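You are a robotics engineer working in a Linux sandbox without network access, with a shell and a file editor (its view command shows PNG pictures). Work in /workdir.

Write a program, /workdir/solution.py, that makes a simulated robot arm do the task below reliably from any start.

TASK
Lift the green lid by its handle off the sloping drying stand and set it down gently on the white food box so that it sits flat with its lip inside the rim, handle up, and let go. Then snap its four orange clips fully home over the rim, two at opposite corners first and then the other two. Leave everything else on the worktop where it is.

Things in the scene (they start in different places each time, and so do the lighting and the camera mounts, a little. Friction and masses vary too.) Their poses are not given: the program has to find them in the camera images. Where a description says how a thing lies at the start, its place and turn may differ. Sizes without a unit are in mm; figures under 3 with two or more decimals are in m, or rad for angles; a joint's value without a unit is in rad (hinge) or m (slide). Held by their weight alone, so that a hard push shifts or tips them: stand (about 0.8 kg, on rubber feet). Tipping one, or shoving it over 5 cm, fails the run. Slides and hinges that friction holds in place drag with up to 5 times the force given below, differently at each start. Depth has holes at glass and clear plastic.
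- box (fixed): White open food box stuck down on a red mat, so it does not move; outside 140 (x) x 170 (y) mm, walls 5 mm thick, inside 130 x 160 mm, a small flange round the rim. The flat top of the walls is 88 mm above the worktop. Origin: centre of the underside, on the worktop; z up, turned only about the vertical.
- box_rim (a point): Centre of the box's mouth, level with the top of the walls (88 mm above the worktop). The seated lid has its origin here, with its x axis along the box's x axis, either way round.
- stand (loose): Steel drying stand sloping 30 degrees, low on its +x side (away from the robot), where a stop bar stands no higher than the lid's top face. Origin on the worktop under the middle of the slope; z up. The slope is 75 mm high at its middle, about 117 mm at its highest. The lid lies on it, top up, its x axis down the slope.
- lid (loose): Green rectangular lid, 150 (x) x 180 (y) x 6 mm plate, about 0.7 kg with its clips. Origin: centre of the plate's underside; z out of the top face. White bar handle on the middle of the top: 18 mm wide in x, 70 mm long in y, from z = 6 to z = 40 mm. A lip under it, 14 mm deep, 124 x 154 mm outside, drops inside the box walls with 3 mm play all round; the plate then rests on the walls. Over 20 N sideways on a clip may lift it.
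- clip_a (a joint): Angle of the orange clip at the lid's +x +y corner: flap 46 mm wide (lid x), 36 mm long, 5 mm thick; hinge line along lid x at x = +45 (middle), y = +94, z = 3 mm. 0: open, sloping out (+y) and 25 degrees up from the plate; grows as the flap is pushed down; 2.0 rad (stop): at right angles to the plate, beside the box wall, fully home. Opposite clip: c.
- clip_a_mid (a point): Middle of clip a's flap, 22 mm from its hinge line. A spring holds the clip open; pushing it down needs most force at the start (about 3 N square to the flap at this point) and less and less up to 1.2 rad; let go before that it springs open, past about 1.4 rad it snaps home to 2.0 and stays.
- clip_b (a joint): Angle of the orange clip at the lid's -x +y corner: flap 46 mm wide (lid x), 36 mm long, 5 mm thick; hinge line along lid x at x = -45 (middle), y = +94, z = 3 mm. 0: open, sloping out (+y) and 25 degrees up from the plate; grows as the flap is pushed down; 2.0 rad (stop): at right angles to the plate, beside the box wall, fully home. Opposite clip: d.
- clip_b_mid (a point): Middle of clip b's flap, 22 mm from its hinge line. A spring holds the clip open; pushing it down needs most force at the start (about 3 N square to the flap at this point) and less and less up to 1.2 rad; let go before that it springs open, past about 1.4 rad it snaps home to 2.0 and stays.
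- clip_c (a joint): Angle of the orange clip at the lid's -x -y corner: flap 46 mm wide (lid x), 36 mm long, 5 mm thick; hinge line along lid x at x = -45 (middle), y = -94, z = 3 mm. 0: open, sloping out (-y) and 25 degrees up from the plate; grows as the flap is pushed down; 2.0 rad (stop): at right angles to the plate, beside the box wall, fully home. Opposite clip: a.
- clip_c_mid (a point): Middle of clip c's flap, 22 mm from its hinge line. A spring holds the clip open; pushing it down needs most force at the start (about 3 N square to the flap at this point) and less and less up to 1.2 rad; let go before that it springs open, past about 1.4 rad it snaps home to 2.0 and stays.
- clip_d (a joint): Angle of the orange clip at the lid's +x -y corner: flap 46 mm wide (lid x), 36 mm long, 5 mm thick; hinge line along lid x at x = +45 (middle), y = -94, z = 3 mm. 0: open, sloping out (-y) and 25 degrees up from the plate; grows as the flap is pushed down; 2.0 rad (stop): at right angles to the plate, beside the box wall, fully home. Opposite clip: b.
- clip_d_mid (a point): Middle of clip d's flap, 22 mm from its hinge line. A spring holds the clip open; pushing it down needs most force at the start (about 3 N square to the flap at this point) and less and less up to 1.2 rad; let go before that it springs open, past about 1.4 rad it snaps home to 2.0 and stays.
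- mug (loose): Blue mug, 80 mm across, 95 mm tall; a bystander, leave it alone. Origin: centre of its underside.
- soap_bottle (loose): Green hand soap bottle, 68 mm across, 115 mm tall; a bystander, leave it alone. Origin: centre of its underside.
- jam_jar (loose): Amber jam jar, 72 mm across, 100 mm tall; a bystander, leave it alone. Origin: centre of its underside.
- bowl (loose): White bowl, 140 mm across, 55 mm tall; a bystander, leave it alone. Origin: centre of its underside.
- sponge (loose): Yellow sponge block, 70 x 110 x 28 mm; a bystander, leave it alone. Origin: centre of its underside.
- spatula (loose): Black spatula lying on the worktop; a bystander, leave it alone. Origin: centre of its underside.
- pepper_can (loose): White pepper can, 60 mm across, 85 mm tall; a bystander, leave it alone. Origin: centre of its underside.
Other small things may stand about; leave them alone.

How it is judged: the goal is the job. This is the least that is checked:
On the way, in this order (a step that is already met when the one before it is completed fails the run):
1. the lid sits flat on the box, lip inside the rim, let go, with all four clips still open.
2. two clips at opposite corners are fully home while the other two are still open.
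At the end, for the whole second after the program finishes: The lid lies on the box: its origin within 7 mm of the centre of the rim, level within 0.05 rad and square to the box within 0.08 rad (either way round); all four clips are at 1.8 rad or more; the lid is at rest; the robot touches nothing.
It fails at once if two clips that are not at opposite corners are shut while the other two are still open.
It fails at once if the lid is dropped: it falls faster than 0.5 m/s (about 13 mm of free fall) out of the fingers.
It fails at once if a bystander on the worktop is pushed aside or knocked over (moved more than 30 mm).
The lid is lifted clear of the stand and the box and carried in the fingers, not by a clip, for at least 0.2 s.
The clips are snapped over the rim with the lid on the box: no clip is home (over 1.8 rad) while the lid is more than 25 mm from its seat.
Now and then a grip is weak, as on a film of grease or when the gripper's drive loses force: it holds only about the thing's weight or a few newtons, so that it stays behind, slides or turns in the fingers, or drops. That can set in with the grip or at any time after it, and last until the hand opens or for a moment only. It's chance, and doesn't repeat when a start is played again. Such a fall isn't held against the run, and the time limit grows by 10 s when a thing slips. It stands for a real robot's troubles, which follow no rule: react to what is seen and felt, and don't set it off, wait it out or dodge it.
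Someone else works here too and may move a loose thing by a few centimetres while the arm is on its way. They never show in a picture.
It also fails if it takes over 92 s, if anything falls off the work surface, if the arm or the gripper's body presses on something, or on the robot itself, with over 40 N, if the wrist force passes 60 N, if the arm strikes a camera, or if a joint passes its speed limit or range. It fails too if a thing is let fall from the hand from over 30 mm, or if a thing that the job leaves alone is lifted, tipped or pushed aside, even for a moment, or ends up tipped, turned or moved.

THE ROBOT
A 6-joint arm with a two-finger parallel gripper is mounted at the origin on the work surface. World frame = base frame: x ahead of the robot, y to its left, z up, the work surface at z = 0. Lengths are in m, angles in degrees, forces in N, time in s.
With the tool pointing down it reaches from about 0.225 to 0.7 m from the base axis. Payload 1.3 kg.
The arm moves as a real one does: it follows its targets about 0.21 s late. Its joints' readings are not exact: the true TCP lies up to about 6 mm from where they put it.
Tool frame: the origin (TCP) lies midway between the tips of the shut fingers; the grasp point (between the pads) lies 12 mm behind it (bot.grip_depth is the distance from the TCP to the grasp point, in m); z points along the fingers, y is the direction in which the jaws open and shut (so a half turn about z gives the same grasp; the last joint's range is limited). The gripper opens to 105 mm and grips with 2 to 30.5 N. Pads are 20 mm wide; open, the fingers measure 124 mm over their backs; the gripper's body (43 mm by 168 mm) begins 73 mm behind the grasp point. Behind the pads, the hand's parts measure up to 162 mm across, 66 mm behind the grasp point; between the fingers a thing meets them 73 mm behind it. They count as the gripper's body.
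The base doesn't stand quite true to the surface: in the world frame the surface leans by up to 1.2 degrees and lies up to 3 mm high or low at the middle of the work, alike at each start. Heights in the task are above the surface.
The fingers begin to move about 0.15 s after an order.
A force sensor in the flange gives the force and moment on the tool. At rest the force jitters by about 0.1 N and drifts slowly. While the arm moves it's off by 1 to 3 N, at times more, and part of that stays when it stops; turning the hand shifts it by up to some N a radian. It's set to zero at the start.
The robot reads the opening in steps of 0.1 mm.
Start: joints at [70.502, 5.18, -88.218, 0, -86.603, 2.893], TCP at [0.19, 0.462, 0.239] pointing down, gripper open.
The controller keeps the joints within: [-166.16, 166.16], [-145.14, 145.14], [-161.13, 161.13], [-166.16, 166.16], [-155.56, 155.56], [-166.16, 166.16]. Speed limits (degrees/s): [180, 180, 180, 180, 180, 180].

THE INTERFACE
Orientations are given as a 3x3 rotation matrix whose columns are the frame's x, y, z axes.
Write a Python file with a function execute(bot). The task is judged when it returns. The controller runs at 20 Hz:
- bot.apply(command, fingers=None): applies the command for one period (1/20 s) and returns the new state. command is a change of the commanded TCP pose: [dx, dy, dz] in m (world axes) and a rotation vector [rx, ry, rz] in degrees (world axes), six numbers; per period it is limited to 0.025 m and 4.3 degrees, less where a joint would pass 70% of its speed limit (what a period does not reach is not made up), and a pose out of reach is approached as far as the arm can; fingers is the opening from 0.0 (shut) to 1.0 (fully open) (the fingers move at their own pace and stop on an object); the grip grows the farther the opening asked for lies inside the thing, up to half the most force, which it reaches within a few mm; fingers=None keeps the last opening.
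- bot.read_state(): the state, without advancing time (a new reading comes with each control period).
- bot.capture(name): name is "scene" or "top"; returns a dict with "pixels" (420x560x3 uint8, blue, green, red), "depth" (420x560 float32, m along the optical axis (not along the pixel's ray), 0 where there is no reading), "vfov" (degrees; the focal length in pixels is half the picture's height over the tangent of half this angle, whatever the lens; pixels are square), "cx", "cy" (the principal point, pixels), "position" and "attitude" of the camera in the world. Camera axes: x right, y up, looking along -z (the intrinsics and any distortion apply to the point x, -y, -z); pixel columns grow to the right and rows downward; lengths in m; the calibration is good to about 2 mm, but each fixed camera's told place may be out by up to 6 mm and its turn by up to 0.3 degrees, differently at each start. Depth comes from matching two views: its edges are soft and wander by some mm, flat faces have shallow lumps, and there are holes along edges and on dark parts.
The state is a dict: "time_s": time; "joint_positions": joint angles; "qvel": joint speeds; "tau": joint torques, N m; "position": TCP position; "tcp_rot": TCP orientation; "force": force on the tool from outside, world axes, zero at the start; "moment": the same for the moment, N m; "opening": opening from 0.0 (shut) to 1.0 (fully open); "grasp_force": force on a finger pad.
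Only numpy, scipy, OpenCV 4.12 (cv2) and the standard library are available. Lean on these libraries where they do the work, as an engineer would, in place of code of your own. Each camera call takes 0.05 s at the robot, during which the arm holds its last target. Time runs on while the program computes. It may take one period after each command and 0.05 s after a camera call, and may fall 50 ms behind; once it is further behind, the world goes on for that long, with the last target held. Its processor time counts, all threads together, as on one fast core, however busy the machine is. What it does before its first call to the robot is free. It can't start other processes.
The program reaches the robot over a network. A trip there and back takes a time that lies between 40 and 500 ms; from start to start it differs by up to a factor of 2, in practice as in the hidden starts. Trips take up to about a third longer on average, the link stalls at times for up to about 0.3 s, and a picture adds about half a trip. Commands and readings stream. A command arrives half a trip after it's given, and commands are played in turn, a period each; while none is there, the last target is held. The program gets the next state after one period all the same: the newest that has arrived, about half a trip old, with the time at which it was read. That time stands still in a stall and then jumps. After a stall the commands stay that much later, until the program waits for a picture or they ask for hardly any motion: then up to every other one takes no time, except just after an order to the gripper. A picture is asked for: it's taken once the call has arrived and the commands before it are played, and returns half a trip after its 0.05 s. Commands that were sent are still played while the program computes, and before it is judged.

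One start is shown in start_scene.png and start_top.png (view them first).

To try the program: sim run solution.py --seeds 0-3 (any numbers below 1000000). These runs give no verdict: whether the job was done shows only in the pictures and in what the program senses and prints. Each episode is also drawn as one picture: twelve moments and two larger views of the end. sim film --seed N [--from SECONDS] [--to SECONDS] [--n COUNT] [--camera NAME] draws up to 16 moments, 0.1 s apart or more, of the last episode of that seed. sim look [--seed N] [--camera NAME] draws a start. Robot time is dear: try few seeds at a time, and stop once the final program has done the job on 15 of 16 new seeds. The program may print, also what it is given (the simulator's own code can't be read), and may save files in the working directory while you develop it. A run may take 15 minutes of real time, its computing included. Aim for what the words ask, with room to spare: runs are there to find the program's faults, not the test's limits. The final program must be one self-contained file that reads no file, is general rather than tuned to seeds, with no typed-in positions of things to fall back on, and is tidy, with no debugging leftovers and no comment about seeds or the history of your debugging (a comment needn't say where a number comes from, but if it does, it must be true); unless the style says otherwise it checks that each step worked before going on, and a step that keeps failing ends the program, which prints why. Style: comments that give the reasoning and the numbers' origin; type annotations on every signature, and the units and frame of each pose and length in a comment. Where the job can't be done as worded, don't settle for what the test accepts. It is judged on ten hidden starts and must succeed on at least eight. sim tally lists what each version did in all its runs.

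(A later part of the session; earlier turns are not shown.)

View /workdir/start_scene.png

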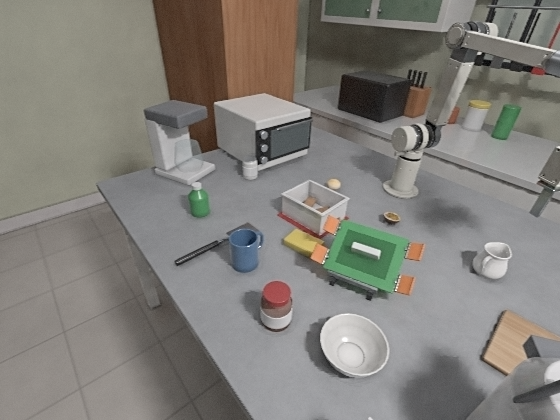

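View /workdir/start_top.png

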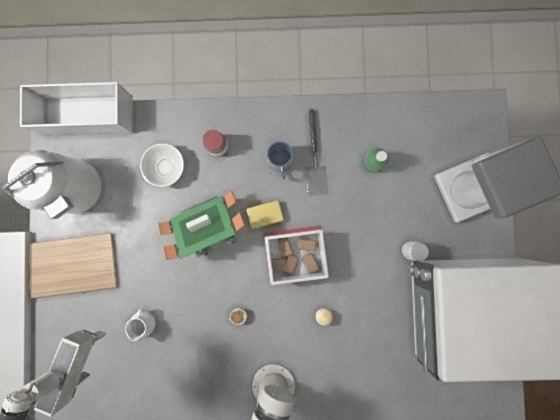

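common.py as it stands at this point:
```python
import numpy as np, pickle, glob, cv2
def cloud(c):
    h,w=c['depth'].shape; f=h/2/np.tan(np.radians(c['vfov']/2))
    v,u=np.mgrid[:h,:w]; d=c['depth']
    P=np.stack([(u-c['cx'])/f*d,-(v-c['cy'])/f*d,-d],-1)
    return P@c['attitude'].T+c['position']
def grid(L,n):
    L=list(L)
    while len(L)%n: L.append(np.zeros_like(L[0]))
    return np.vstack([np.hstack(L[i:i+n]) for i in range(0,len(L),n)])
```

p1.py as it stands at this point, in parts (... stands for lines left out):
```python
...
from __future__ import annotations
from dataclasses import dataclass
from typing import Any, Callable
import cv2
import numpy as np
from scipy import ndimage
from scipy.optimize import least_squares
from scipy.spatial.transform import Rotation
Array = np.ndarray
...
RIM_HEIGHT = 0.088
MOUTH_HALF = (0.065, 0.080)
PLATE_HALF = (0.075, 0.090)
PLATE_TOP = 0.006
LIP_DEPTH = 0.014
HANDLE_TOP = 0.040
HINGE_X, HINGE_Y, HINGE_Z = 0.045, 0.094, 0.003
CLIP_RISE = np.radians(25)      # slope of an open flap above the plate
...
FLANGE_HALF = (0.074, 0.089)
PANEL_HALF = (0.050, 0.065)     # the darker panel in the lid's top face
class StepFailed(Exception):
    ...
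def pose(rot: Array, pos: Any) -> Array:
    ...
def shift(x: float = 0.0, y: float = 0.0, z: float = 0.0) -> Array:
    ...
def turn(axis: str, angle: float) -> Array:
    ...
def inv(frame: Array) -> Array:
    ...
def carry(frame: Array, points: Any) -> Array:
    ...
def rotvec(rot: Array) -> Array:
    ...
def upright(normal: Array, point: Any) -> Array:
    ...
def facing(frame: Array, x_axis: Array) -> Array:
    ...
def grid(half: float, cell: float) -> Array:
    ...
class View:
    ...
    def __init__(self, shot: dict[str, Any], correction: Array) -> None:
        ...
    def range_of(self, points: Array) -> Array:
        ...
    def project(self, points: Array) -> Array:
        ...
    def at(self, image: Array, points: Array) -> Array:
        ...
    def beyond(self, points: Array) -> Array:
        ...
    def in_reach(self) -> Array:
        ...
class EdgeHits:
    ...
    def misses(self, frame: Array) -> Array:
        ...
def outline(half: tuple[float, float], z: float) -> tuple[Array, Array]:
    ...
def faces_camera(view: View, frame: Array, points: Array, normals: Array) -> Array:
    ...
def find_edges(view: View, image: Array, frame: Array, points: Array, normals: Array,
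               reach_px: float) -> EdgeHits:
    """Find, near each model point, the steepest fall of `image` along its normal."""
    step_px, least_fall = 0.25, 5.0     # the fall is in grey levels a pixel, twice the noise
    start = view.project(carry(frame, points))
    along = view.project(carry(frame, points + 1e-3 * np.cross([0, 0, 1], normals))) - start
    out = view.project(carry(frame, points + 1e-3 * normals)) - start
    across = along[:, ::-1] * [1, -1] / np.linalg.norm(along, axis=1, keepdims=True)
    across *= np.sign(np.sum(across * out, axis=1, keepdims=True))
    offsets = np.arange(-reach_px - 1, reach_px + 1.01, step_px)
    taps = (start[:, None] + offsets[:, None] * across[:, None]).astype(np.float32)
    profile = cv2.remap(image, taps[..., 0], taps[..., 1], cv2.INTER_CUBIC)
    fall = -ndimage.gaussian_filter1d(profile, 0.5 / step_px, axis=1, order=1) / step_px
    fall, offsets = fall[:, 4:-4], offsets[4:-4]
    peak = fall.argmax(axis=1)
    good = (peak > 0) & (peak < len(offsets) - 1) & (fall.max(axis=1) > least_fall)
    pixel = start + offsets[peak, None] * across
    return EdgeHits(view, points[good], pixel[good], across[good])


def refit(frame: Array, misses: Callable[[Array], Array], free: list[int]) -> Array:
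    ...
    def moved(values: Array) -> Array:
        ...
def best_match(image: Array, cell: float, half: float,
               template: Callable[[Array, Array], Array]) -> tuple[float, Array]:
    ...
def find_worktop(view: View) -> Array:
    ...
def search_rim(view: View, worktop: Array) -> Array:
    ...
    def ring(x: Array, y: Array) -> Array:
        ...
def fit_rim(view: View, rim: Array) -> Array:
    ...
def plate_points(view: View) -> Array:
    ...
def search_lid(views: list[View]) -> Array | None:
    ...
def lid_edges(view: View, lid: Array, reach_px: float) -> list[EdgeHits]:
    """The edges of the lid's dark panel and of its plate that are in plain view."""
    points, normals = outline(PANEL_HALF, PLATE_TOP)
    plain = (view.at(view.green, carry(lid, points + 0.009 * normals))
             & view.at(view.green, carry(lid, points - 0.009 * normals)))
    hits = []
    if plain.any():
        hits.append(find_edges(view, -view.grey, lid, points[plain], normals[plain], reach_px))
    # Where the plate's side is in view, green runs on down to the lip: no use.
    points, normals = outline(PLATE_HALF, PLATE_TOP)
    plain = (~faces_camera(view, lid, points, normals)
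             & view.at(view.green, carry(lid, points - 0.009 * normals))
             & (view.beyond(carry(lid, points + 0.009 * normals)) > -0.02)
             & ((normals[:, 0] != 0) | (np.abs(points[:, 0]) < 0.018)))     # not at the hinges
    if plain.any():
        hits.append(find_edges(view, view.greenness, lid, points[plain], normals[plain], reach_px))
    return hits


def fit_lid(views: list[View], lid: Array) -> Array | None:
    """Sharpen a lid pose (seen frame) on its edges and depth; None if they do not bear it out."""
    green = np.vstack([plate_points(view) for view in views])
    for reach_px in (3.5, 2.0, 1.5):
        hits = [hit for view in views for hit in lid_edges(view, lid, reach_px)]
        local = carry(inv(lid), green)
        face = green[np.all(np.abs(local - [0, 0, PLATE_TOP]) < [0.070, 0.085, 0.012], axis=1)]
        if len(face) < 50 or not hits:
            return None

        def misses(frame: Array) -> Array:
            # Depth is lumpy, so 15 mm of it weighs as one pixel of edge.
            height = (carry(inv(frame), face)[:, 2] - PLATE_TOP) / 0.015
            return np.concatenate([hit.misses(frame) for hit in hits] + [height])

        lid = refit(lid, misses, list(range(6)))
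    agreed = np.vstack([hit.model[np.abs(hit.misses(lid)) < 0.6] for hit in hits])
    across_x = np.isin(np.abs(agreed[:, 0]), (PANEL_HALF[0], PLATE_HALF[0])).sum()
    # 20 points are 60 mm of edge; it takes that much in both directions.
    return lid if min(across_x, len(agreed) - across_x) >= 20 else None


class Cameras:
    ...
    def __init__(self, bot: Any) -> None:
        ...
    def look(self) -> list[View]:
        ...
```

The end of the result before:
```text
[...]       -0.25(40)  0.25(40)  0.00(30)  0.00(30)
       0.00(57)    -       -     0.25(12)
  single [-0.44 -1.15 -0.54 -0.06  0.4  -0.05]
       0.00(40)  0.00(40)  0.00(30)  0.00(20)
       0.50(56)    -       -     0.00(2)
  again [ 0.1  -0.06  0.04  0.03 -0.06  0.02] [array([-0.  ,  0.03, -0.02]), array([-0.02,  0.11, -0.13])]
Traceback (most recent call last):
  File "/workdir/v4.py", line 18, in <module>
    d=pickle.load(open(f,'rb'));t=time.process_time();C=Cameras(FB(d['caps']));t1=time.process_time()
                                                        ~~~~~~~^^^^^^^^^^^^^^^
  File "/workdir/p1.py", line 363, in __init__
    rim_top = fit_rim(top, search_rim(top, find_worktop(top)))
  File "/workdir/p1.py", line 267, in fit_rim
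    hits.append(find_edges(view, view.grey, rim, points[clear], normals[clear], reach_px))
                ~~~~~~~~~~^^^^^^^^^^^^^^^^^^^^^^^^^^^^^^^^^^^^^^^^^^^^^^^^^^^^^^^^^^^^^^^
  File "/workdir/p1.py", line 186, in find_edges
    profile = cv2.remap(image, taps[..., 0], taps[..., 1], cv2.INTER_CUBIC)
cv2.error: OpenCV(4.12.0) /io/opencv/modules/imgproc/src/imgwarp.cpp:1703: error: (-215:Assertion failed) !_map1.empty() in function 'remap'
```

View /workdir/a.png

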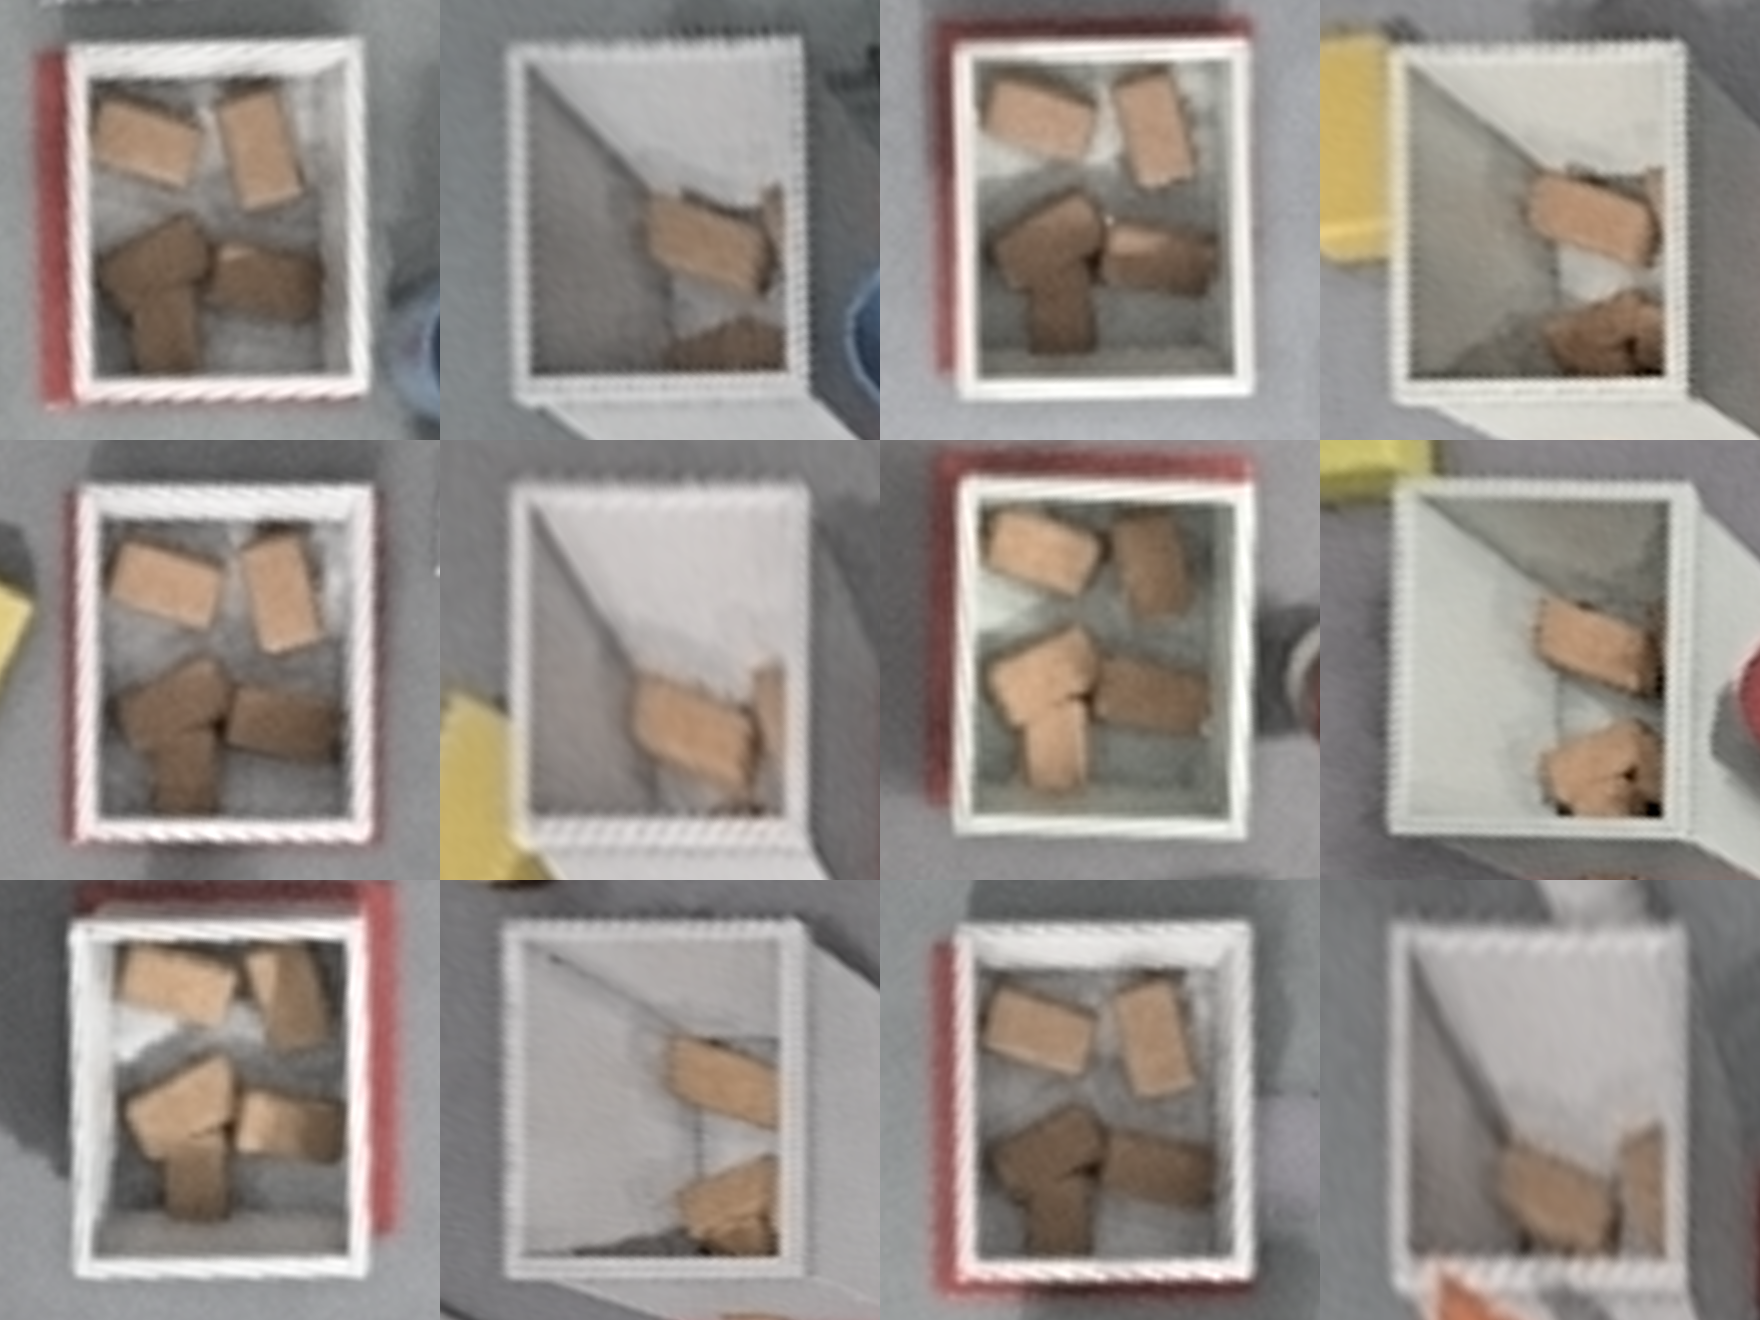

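```bash
cd /workdir; python - <<'E'
s=open('p1.py').read()
s=s.replace("""    step_px, least_fall = 0.25, 5.0     # the fall is in grey levels a pixel, twice the noise
""","""    step_px, least_fall = 0.1, 5.0      # the fall is in grey levels a pixel, twice the noise
    if len(points) == 0:
        return EdgeHits(view, points, np.empty((0, 2)), np.empty((0, 2)))
""")
s=s.replace("fall, offsets = fall[:, 4:-4], offsets[4:-4]","inside = np.abs(offsets) <= reach_px\n    fall, offsets = fall[:, inside], offsets[inside]")
s=s.replace("""    hits = []
    if plain.any():
        hits.append(find_edges(view, -view.grey, lid, points[plain], normals[plain], reach_px))
""","""    panel = find_edges(view, -view.grey, lid, points[plain], normals[plain], reach_px)
""")
s=s.replace("""    if plain.any():
        hits.append(find_edges(view, view.greenness, lid, points[plain], normals[plain], reach_px))
    return hits
""","""    return [panel, find_edges(view, view.greenness, lid, points[plain], normals[plain], reach_px)]
""")
s=s.replace("if len(face) < 50 or not hits:","if len(face) < 50:")
open('p1.py','w').write(s)
E
OMP_NUM_THREADS=1 python v4.py
```

View /workdir/a.png

```text
corr [-4.36 -0.22  1.27  0.08  0.1   0.19] rim [671.34 -78.92  87.18]
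t 0.945071249 0.12657804000000006 0.030156330000000064
 coarse [-0.82 -1.14  0.67  0.12 -0.06  0.57] h 86.43265201608732 tilt 30.031145635235948
  single [-0.55  0.19 -0.16 -0.11  0.25  0.3 ]
       0.00(40) -0.10(40) -0.05(30)  0.00(30)
       0.50(57)    -     0.20(12)    -   
  single [ 0.75 -0.33  0.96  0.13 -0.16 -0.21]
      -0.10(40) -0.10(40) -0.05(30)  0.00(30)
         -     0.30(57)  0.20(12)    -   
  again [ 0.02  0.03  0.1   0.14 -0.09  0.03] [array([ 0.  , -0.  , -0.02]), array([-0.06,  0.01, -0.01])]
corr [ 0.23  1.88 -2.13  0.04 -0.08  0.13] rim [573.92 120.7   88.94]
t 0.8695950100000001 0.11863273999999979 0.026728879999999844
 coarse [ 1.15 -0.67 -0.38  0.08 -0.65  0.05] h 87.64901002482284 tilt 30.191853226764945
  single [ 0.92 -0.03 -0.48  0.11 -0.   -0.05]
      -0.30(40)  0.20(40)  0.05(30)  0.10(30)
       0.10(57)    -       -     0.30(12)
  single [-0.38 -1.05 -0.39 -0.14  0.28  0.  ]
       0.10(40)  0.10(40)  0.00(30) -0.15(20)
       0.50(56)    -       -     0.05(2)
  again [ 0.07 -0.07  0.07  0.01 -0.05  0.02] [array([0.01, 0.02, 0.  ]), array([-0.  ,  0.03, -0.06])]
corr [-4.13  0.57 -6.37  0.12  0.08  0.06] rim [510.65 -75.09  85.66]
t 0.8659610900000003 0.12627523999999957 0.031122950000000316
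 coarse [-0.75  0.43  0.09 -0.12 -0.14  0.62] h 86.70780774161916 tilt 30.047937123316235
  single [ 0.37  0.4  -0.86 -0.41  0.38 -0.06]
       0.00(40)  0.05(40) -0.10(30)  0.10(30)
       0.30(55)    -     0.20(12)    -   
  single [ 0.28  0.03  0.54  0.15 -0.28 -0.09]
       0.00(40) -0.15(40)  0.10(30) -0.10(30)
         -     0.30(57)    -     0.65(12)
  again [-0.04  0.03  0.08 -0.1   0.12 -0.  ] [array([-0.01,  0.  , -0.01]), array([ 0.03, -0.02,  0.04])]
corr [ 1.96 -4.5  -4.46 -0.08 -0.07 -0.1 ] rim [580.57 165.24  87.74]
t 0.8811676890000006 0.12153015999999983 0.030873039999999463
 coarse [-1.62  0.34  0.36 -0.93 -0.73  0.13] h 86.0716394488348 tilt 30.106783672020256
  single [-0.8   0.26 -0.38 -0.45 -0.09 -0.4 ]
       0.20(40) -0.20(40)  0.00(30)  0.15(30)
       0.40(56)    -       -     0.30(12)
  single [ 0.57 -1.96  2.39 -0.62 -0.14  0.08]
      -0.30(40)  0.20(40)  0.70(30) -1.00(21)
      -0.20(57)  0.00(56)    -    -0.90(1)
  again [-0.01 -0.06 -0.13 -0.26 -0.04 -0.29] [array([ 0.  , -0.03,  0.02]), array([-0.04,  0.04,  0.02])]
corr [ 0.13 -1.94  1.   -0.06  0.03  0.19] rim [407.79 272.13  90.96]
t 0.8937259199999996 0.12692515000000082 0.030885039999999364
 coarse [-0.7   0.83 -0.3   0.11 -0.3   0.96] h 86.89948964942107 tilt 30.378348428448152
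  single [ 0.16  0.27 -1.06 -0.16 -0.15  0.03]
      -0.10(40) -0.15(40)  0.00(30)  0.10(30)
       0.40(57)    -    -0.20(12)  0.30(12)
  single [ 0.06 -0.15  1.26 -0.31  0.18 -0.27]
      -0.30(40)  0.20(40)  0.20(30) -0.50(20)
       0.00(57)    -       -    -0.10(4)
  again [-0.04  0.03  0.08  0.04 -0.07 -0.02] [array([0.03, 0.  , 0.02]), array([0.  , 0.04, 0.01])]
corr [2.02 0.81 4.05 0.03 0.02 0.3 ] rim [ 544.65 -213.02   82.14]
t 0.9574850000000001 0.1292988399999997 0.031242299999999723
 coarse [-0.22  1.89  0.15 -0.07 -0.44 -1.44] h 87.12259009854417 tilt 30.105221165152972
  single [-0.23  0.57 -0.37 -0.2   0.06  0.08]
      -0.10(40)  0.00(40) -0.20(30)  0.20(28)
       0.40(56)    -    -0.10(12)    -   
  single [ 0.26 -0.61  0.27 -0.01 -0.13 -0.09]
       0.00(40)  0.00(40)  0.30(30) -0.30(21)
         -     0.30(57)    -     0.40(12)
  again [ 0.01 -0.04 -0.07  0.1   0.11  0.1 ] [array([-0.01,  0.01, -0.02]), array([ 0.02, -0.01,  0.06])]
```

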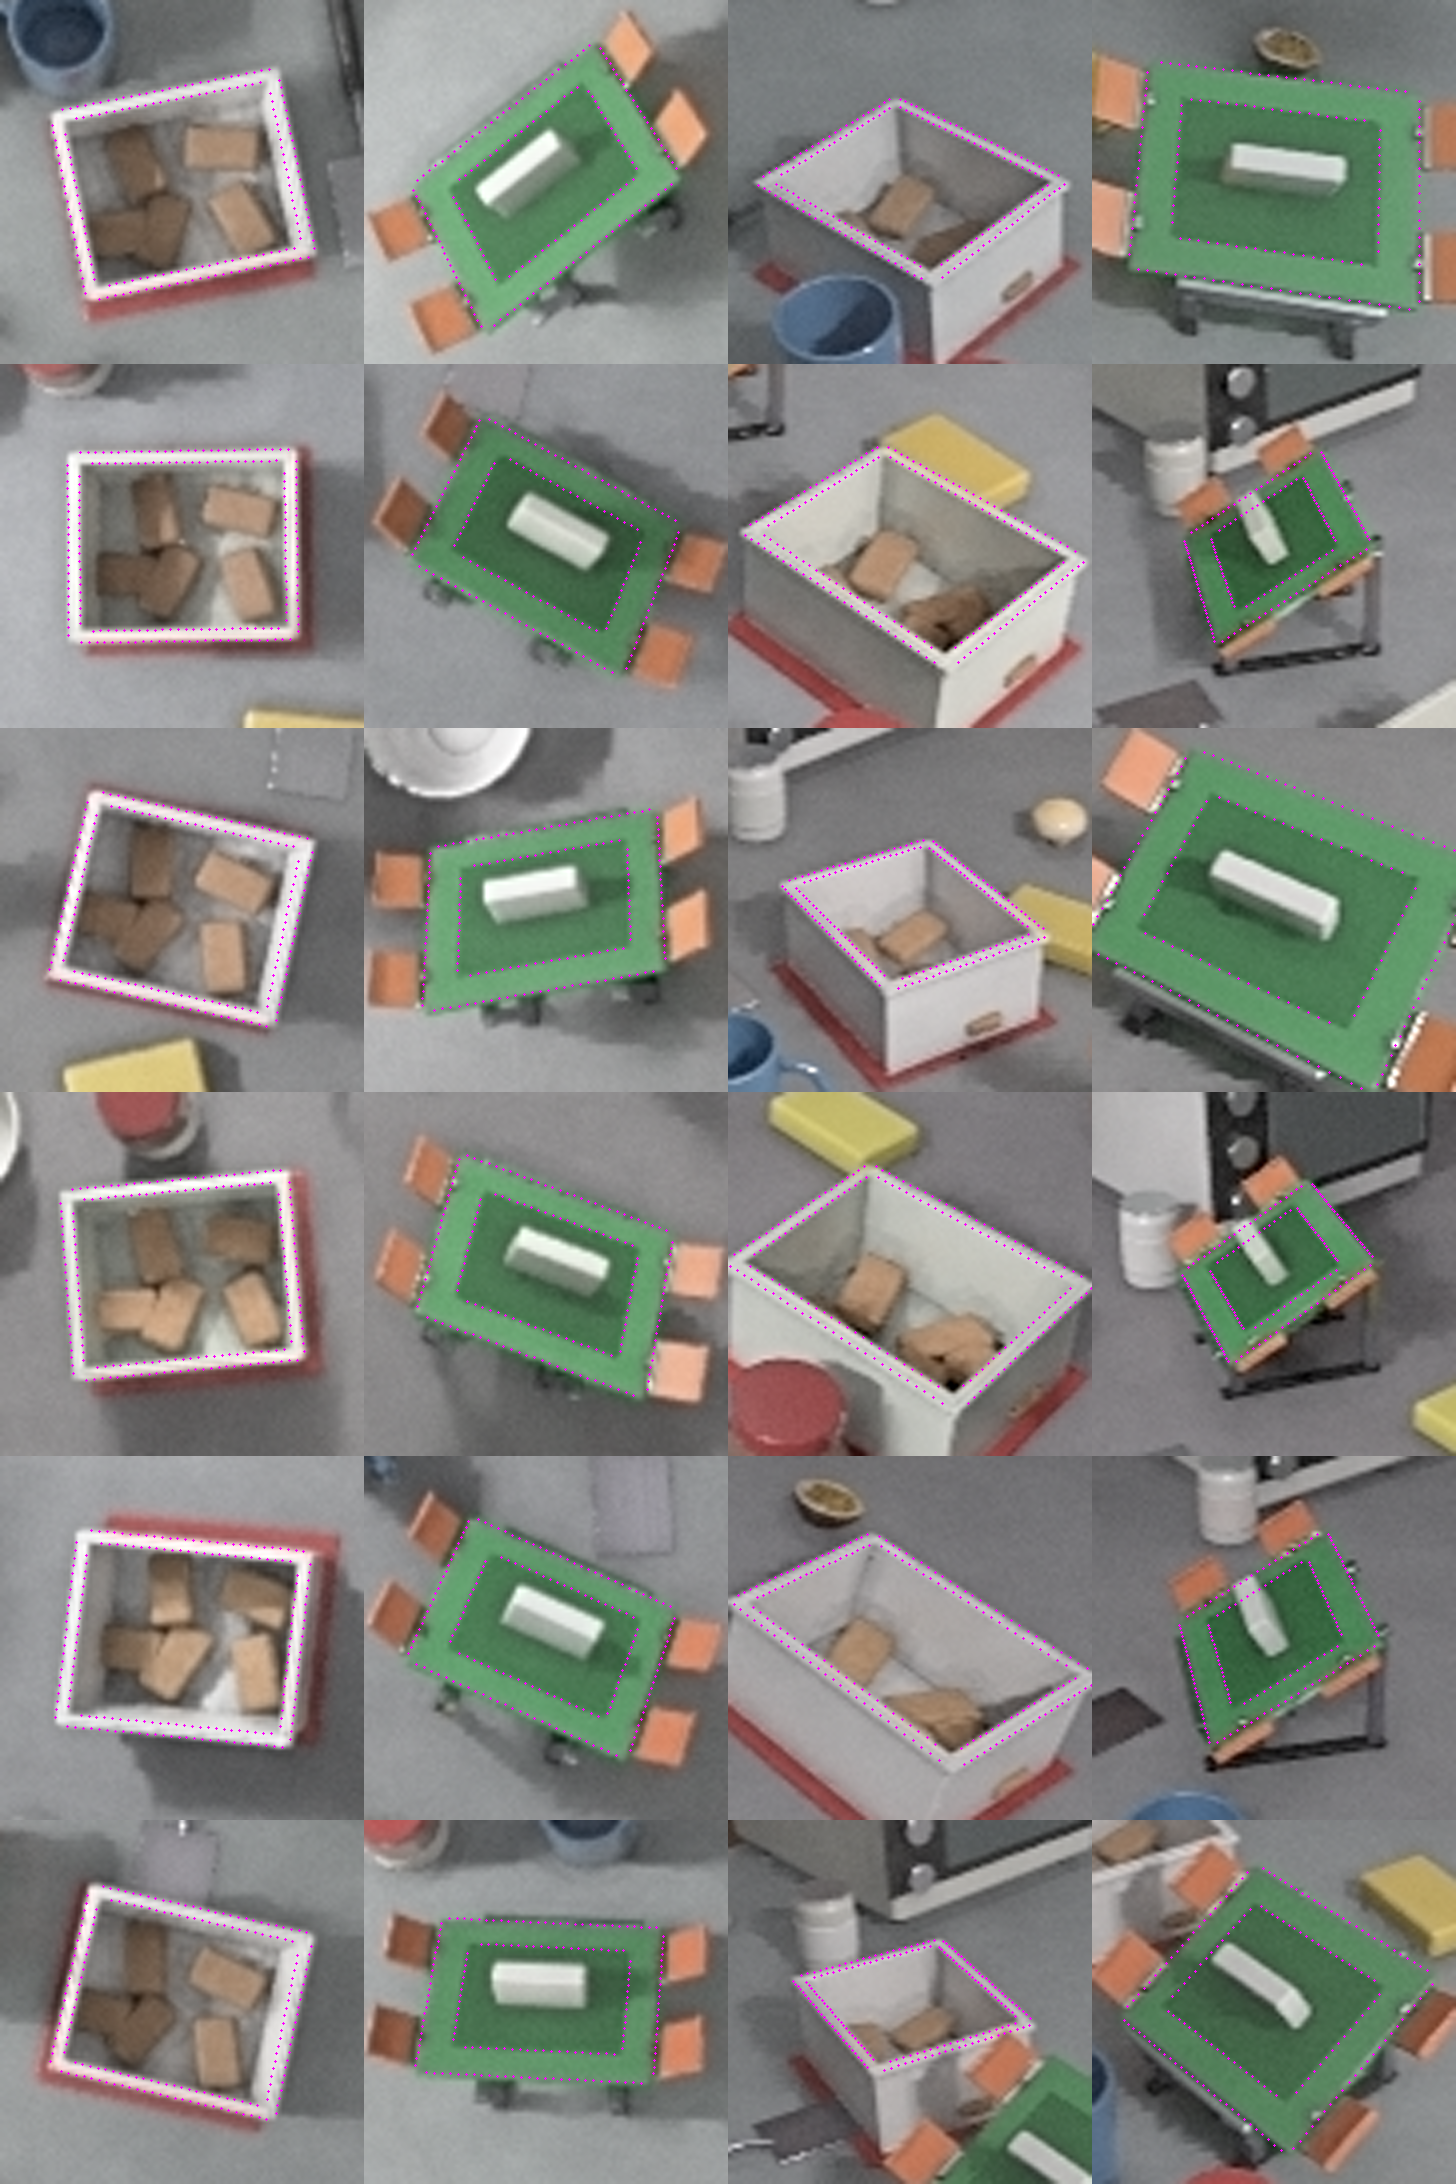

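```bash
cd /workdir; cat > logw.py <<'E'

# ---- dev logging wrapper
import pickle as _pk, time as _tm, traceback as _tb
_real_execute = execute
class _Log:
    def __init__(s,b): s.b=b; s.st=[]; s.caps=[]; s.grip_depth=b.grip_depth
    def apply(s,c,fingers=None):
        r=s.b.apply(c,fingers); s.st.append((np.array(c),fingers,r)); return r
    def read_state(s): return s.b.read_state()
    def capture(s,n):
        c=s.b.capture(n); s.caps.append((n,c,s.b.read_state(),len(s.st))); return c
def execute(bot):
    L=_Log(bot)
    try: _real_execute(L)
    except Exception: print(_tb.format_exc())
    t=bot.read_state()['time_s']
    for n in('top','scene'): L.capture(n)
    name='data/r_%d.pkl'%(_tm.time()*1000%1e9); print('log',name,'t=%.1f'%t)
    _pk.dump({'st':L.st,'caps':L.caps},open(name,'wb'))
E
cat > e1.py <<'E'
def execute(bot):
    s=bot.read_state(); cur=[pose(s['tcp_rot'],s['position'])]
    C=Cameras(bot); lid=facing(fit_lid(C.first,search_lid(C.first)),np.array([1,0,0]))
    def go(T,v=.25,w=1.0,f=None):
        A=cur[0]; rv=rotvec(T[:3,:3]@A[:3,:3].T); dp=T[:3,3]-A[:3,3]
        n=int(max(np.linalg.norm(dp)/v,np.linalg.norm(rv)/w,.3)*1.5*20)
        u=np.linspace(0,1,n+1);u=np.diff(3*u*u-2*u**3)
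        for k in u: bot.apply(np.r_[dp*k,np.degrees(rv)*k],f)
        for i in range(14): s=bot.apply(np.zeros(6),f)
        cur[0]=T; print(np.round(s['time_s'],2),np.round((s['position']-T[:3,3])*1e3,1),np.round(np.degrees(rotvec(s['tcp_rot']@T[:3,:3].T)),2),np.round(s['joint_positions']),np.round(s['force'],1))
    G=pose(np.array([[0,1,0],[1,0,0],[0,0,-1.]]),(0,0,0))  # jaws along x
    G=pose(np.array([[0,1,0],[1,0,0],[0,0,-1.]]),(0,0,0))
    go(pose((turn('z',np.radians(-30))@G)[:3,:3],(.42,.2,.28)))
    C.look()
    go(lid@shift(z=.10)@G); C.look()
    go(pose(G[:3,:3],(.45,0,.26))); C.look()
    go(C.rim@shift(z=.09)@G,f=0.); C.look()
    go(C.rim@shift(x=.045,y=-.115,z=.07)@G); C.look()
    go(pose((turn('x',.3)@G)[:3,:3],(.45,0,.26)))
E
cat p1.py e1.py logw.py > dev.py; sim run dev.py --seeds 0; ls pics
```

```text
seed 0: ran (19.62 s, 1.13 s of it while the program computed)
  peaks (forces smoothed over 0.04 s; joint_speed as a share of its limit): {'wrist_N': 0.55, 'joint_speed': 0.4}
  printed:
    4.32 [-0.1  0.1  0.3] [ 0.02 -0.02  0.02] [ 29.  -1. -90.   0. -92. -31.] [ 0.5  0.9 -0.3]
    7.35 [ 0.  -0.1  0.5] [ 0.04  0.   -0.05] [  32.   44.  -51.   -2. -115.  -97.] [-7.8 -2.6  1.2]
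    10.13 [0.1 0.3 0.2] [0.03 0.02 0.04] [  3.  -4. -94.   0. -89. -87.] [-3.   0.3  0.3]
    12.72 [-0.1  0.1  0.6] [ 0.04 -0.02 -0.  ] [  -5.   39.  -53.    1.  -88. -106.] [-5.   0.3  0.3]
    14.61 [0.  0.5 0.6] [ 0.07 -0.01  0.02] [ -13.   65.  -15.    1. -100. -113.] [-5.1 -0.4  0.1]
    17.84 [ 0.2 -0.1  0.2] [ 0.03 -0.    0.  ] [ -8.  -2. -93.  17. -91. -98.] [-3.6 -0.   1.6]
    log data/r_217242498.pkl t=17.8
seed 0 drawn, picture: /workdir/pics/film_7_0.png
1 run
film_7_0.png
```

View /workdir/pics/film_7_0.png

```bash
cd /workdir; cat > v5.py <<'E'
from common import pickle,glob,grid as G
from p1 import *
import sys
d=pickle.load(open(sys.argv[1],'rb'));L=[]
for n,c,s,i in d['caps'][2:10]:
    v=View(c,np.eye(4));T=pose(s['tcp_rot'],s['position']);p=v.project(carry(T,[0,0,-.05])).round()
    dep=cv2.applyColorMap(np.clip((v.points[...,2]-T[2,3]+.05)/.4*255,0,255).astype('u1'),cv2.COLORMAP_TURBO);dep[~v.valid]=0
    for im in (c['pixels'],dep): L.append(cv2.resize(cv2.getRectSubPix(im,(161,161),tuple(p.tolist())),None,fx=3,fy=3,interpolation=cv2.INTER_CUBIC))
cv2.imwrite('a.png',G(L,4))
E
python v5.py data/r_217242498.pkl
```

View /workdir/a.png

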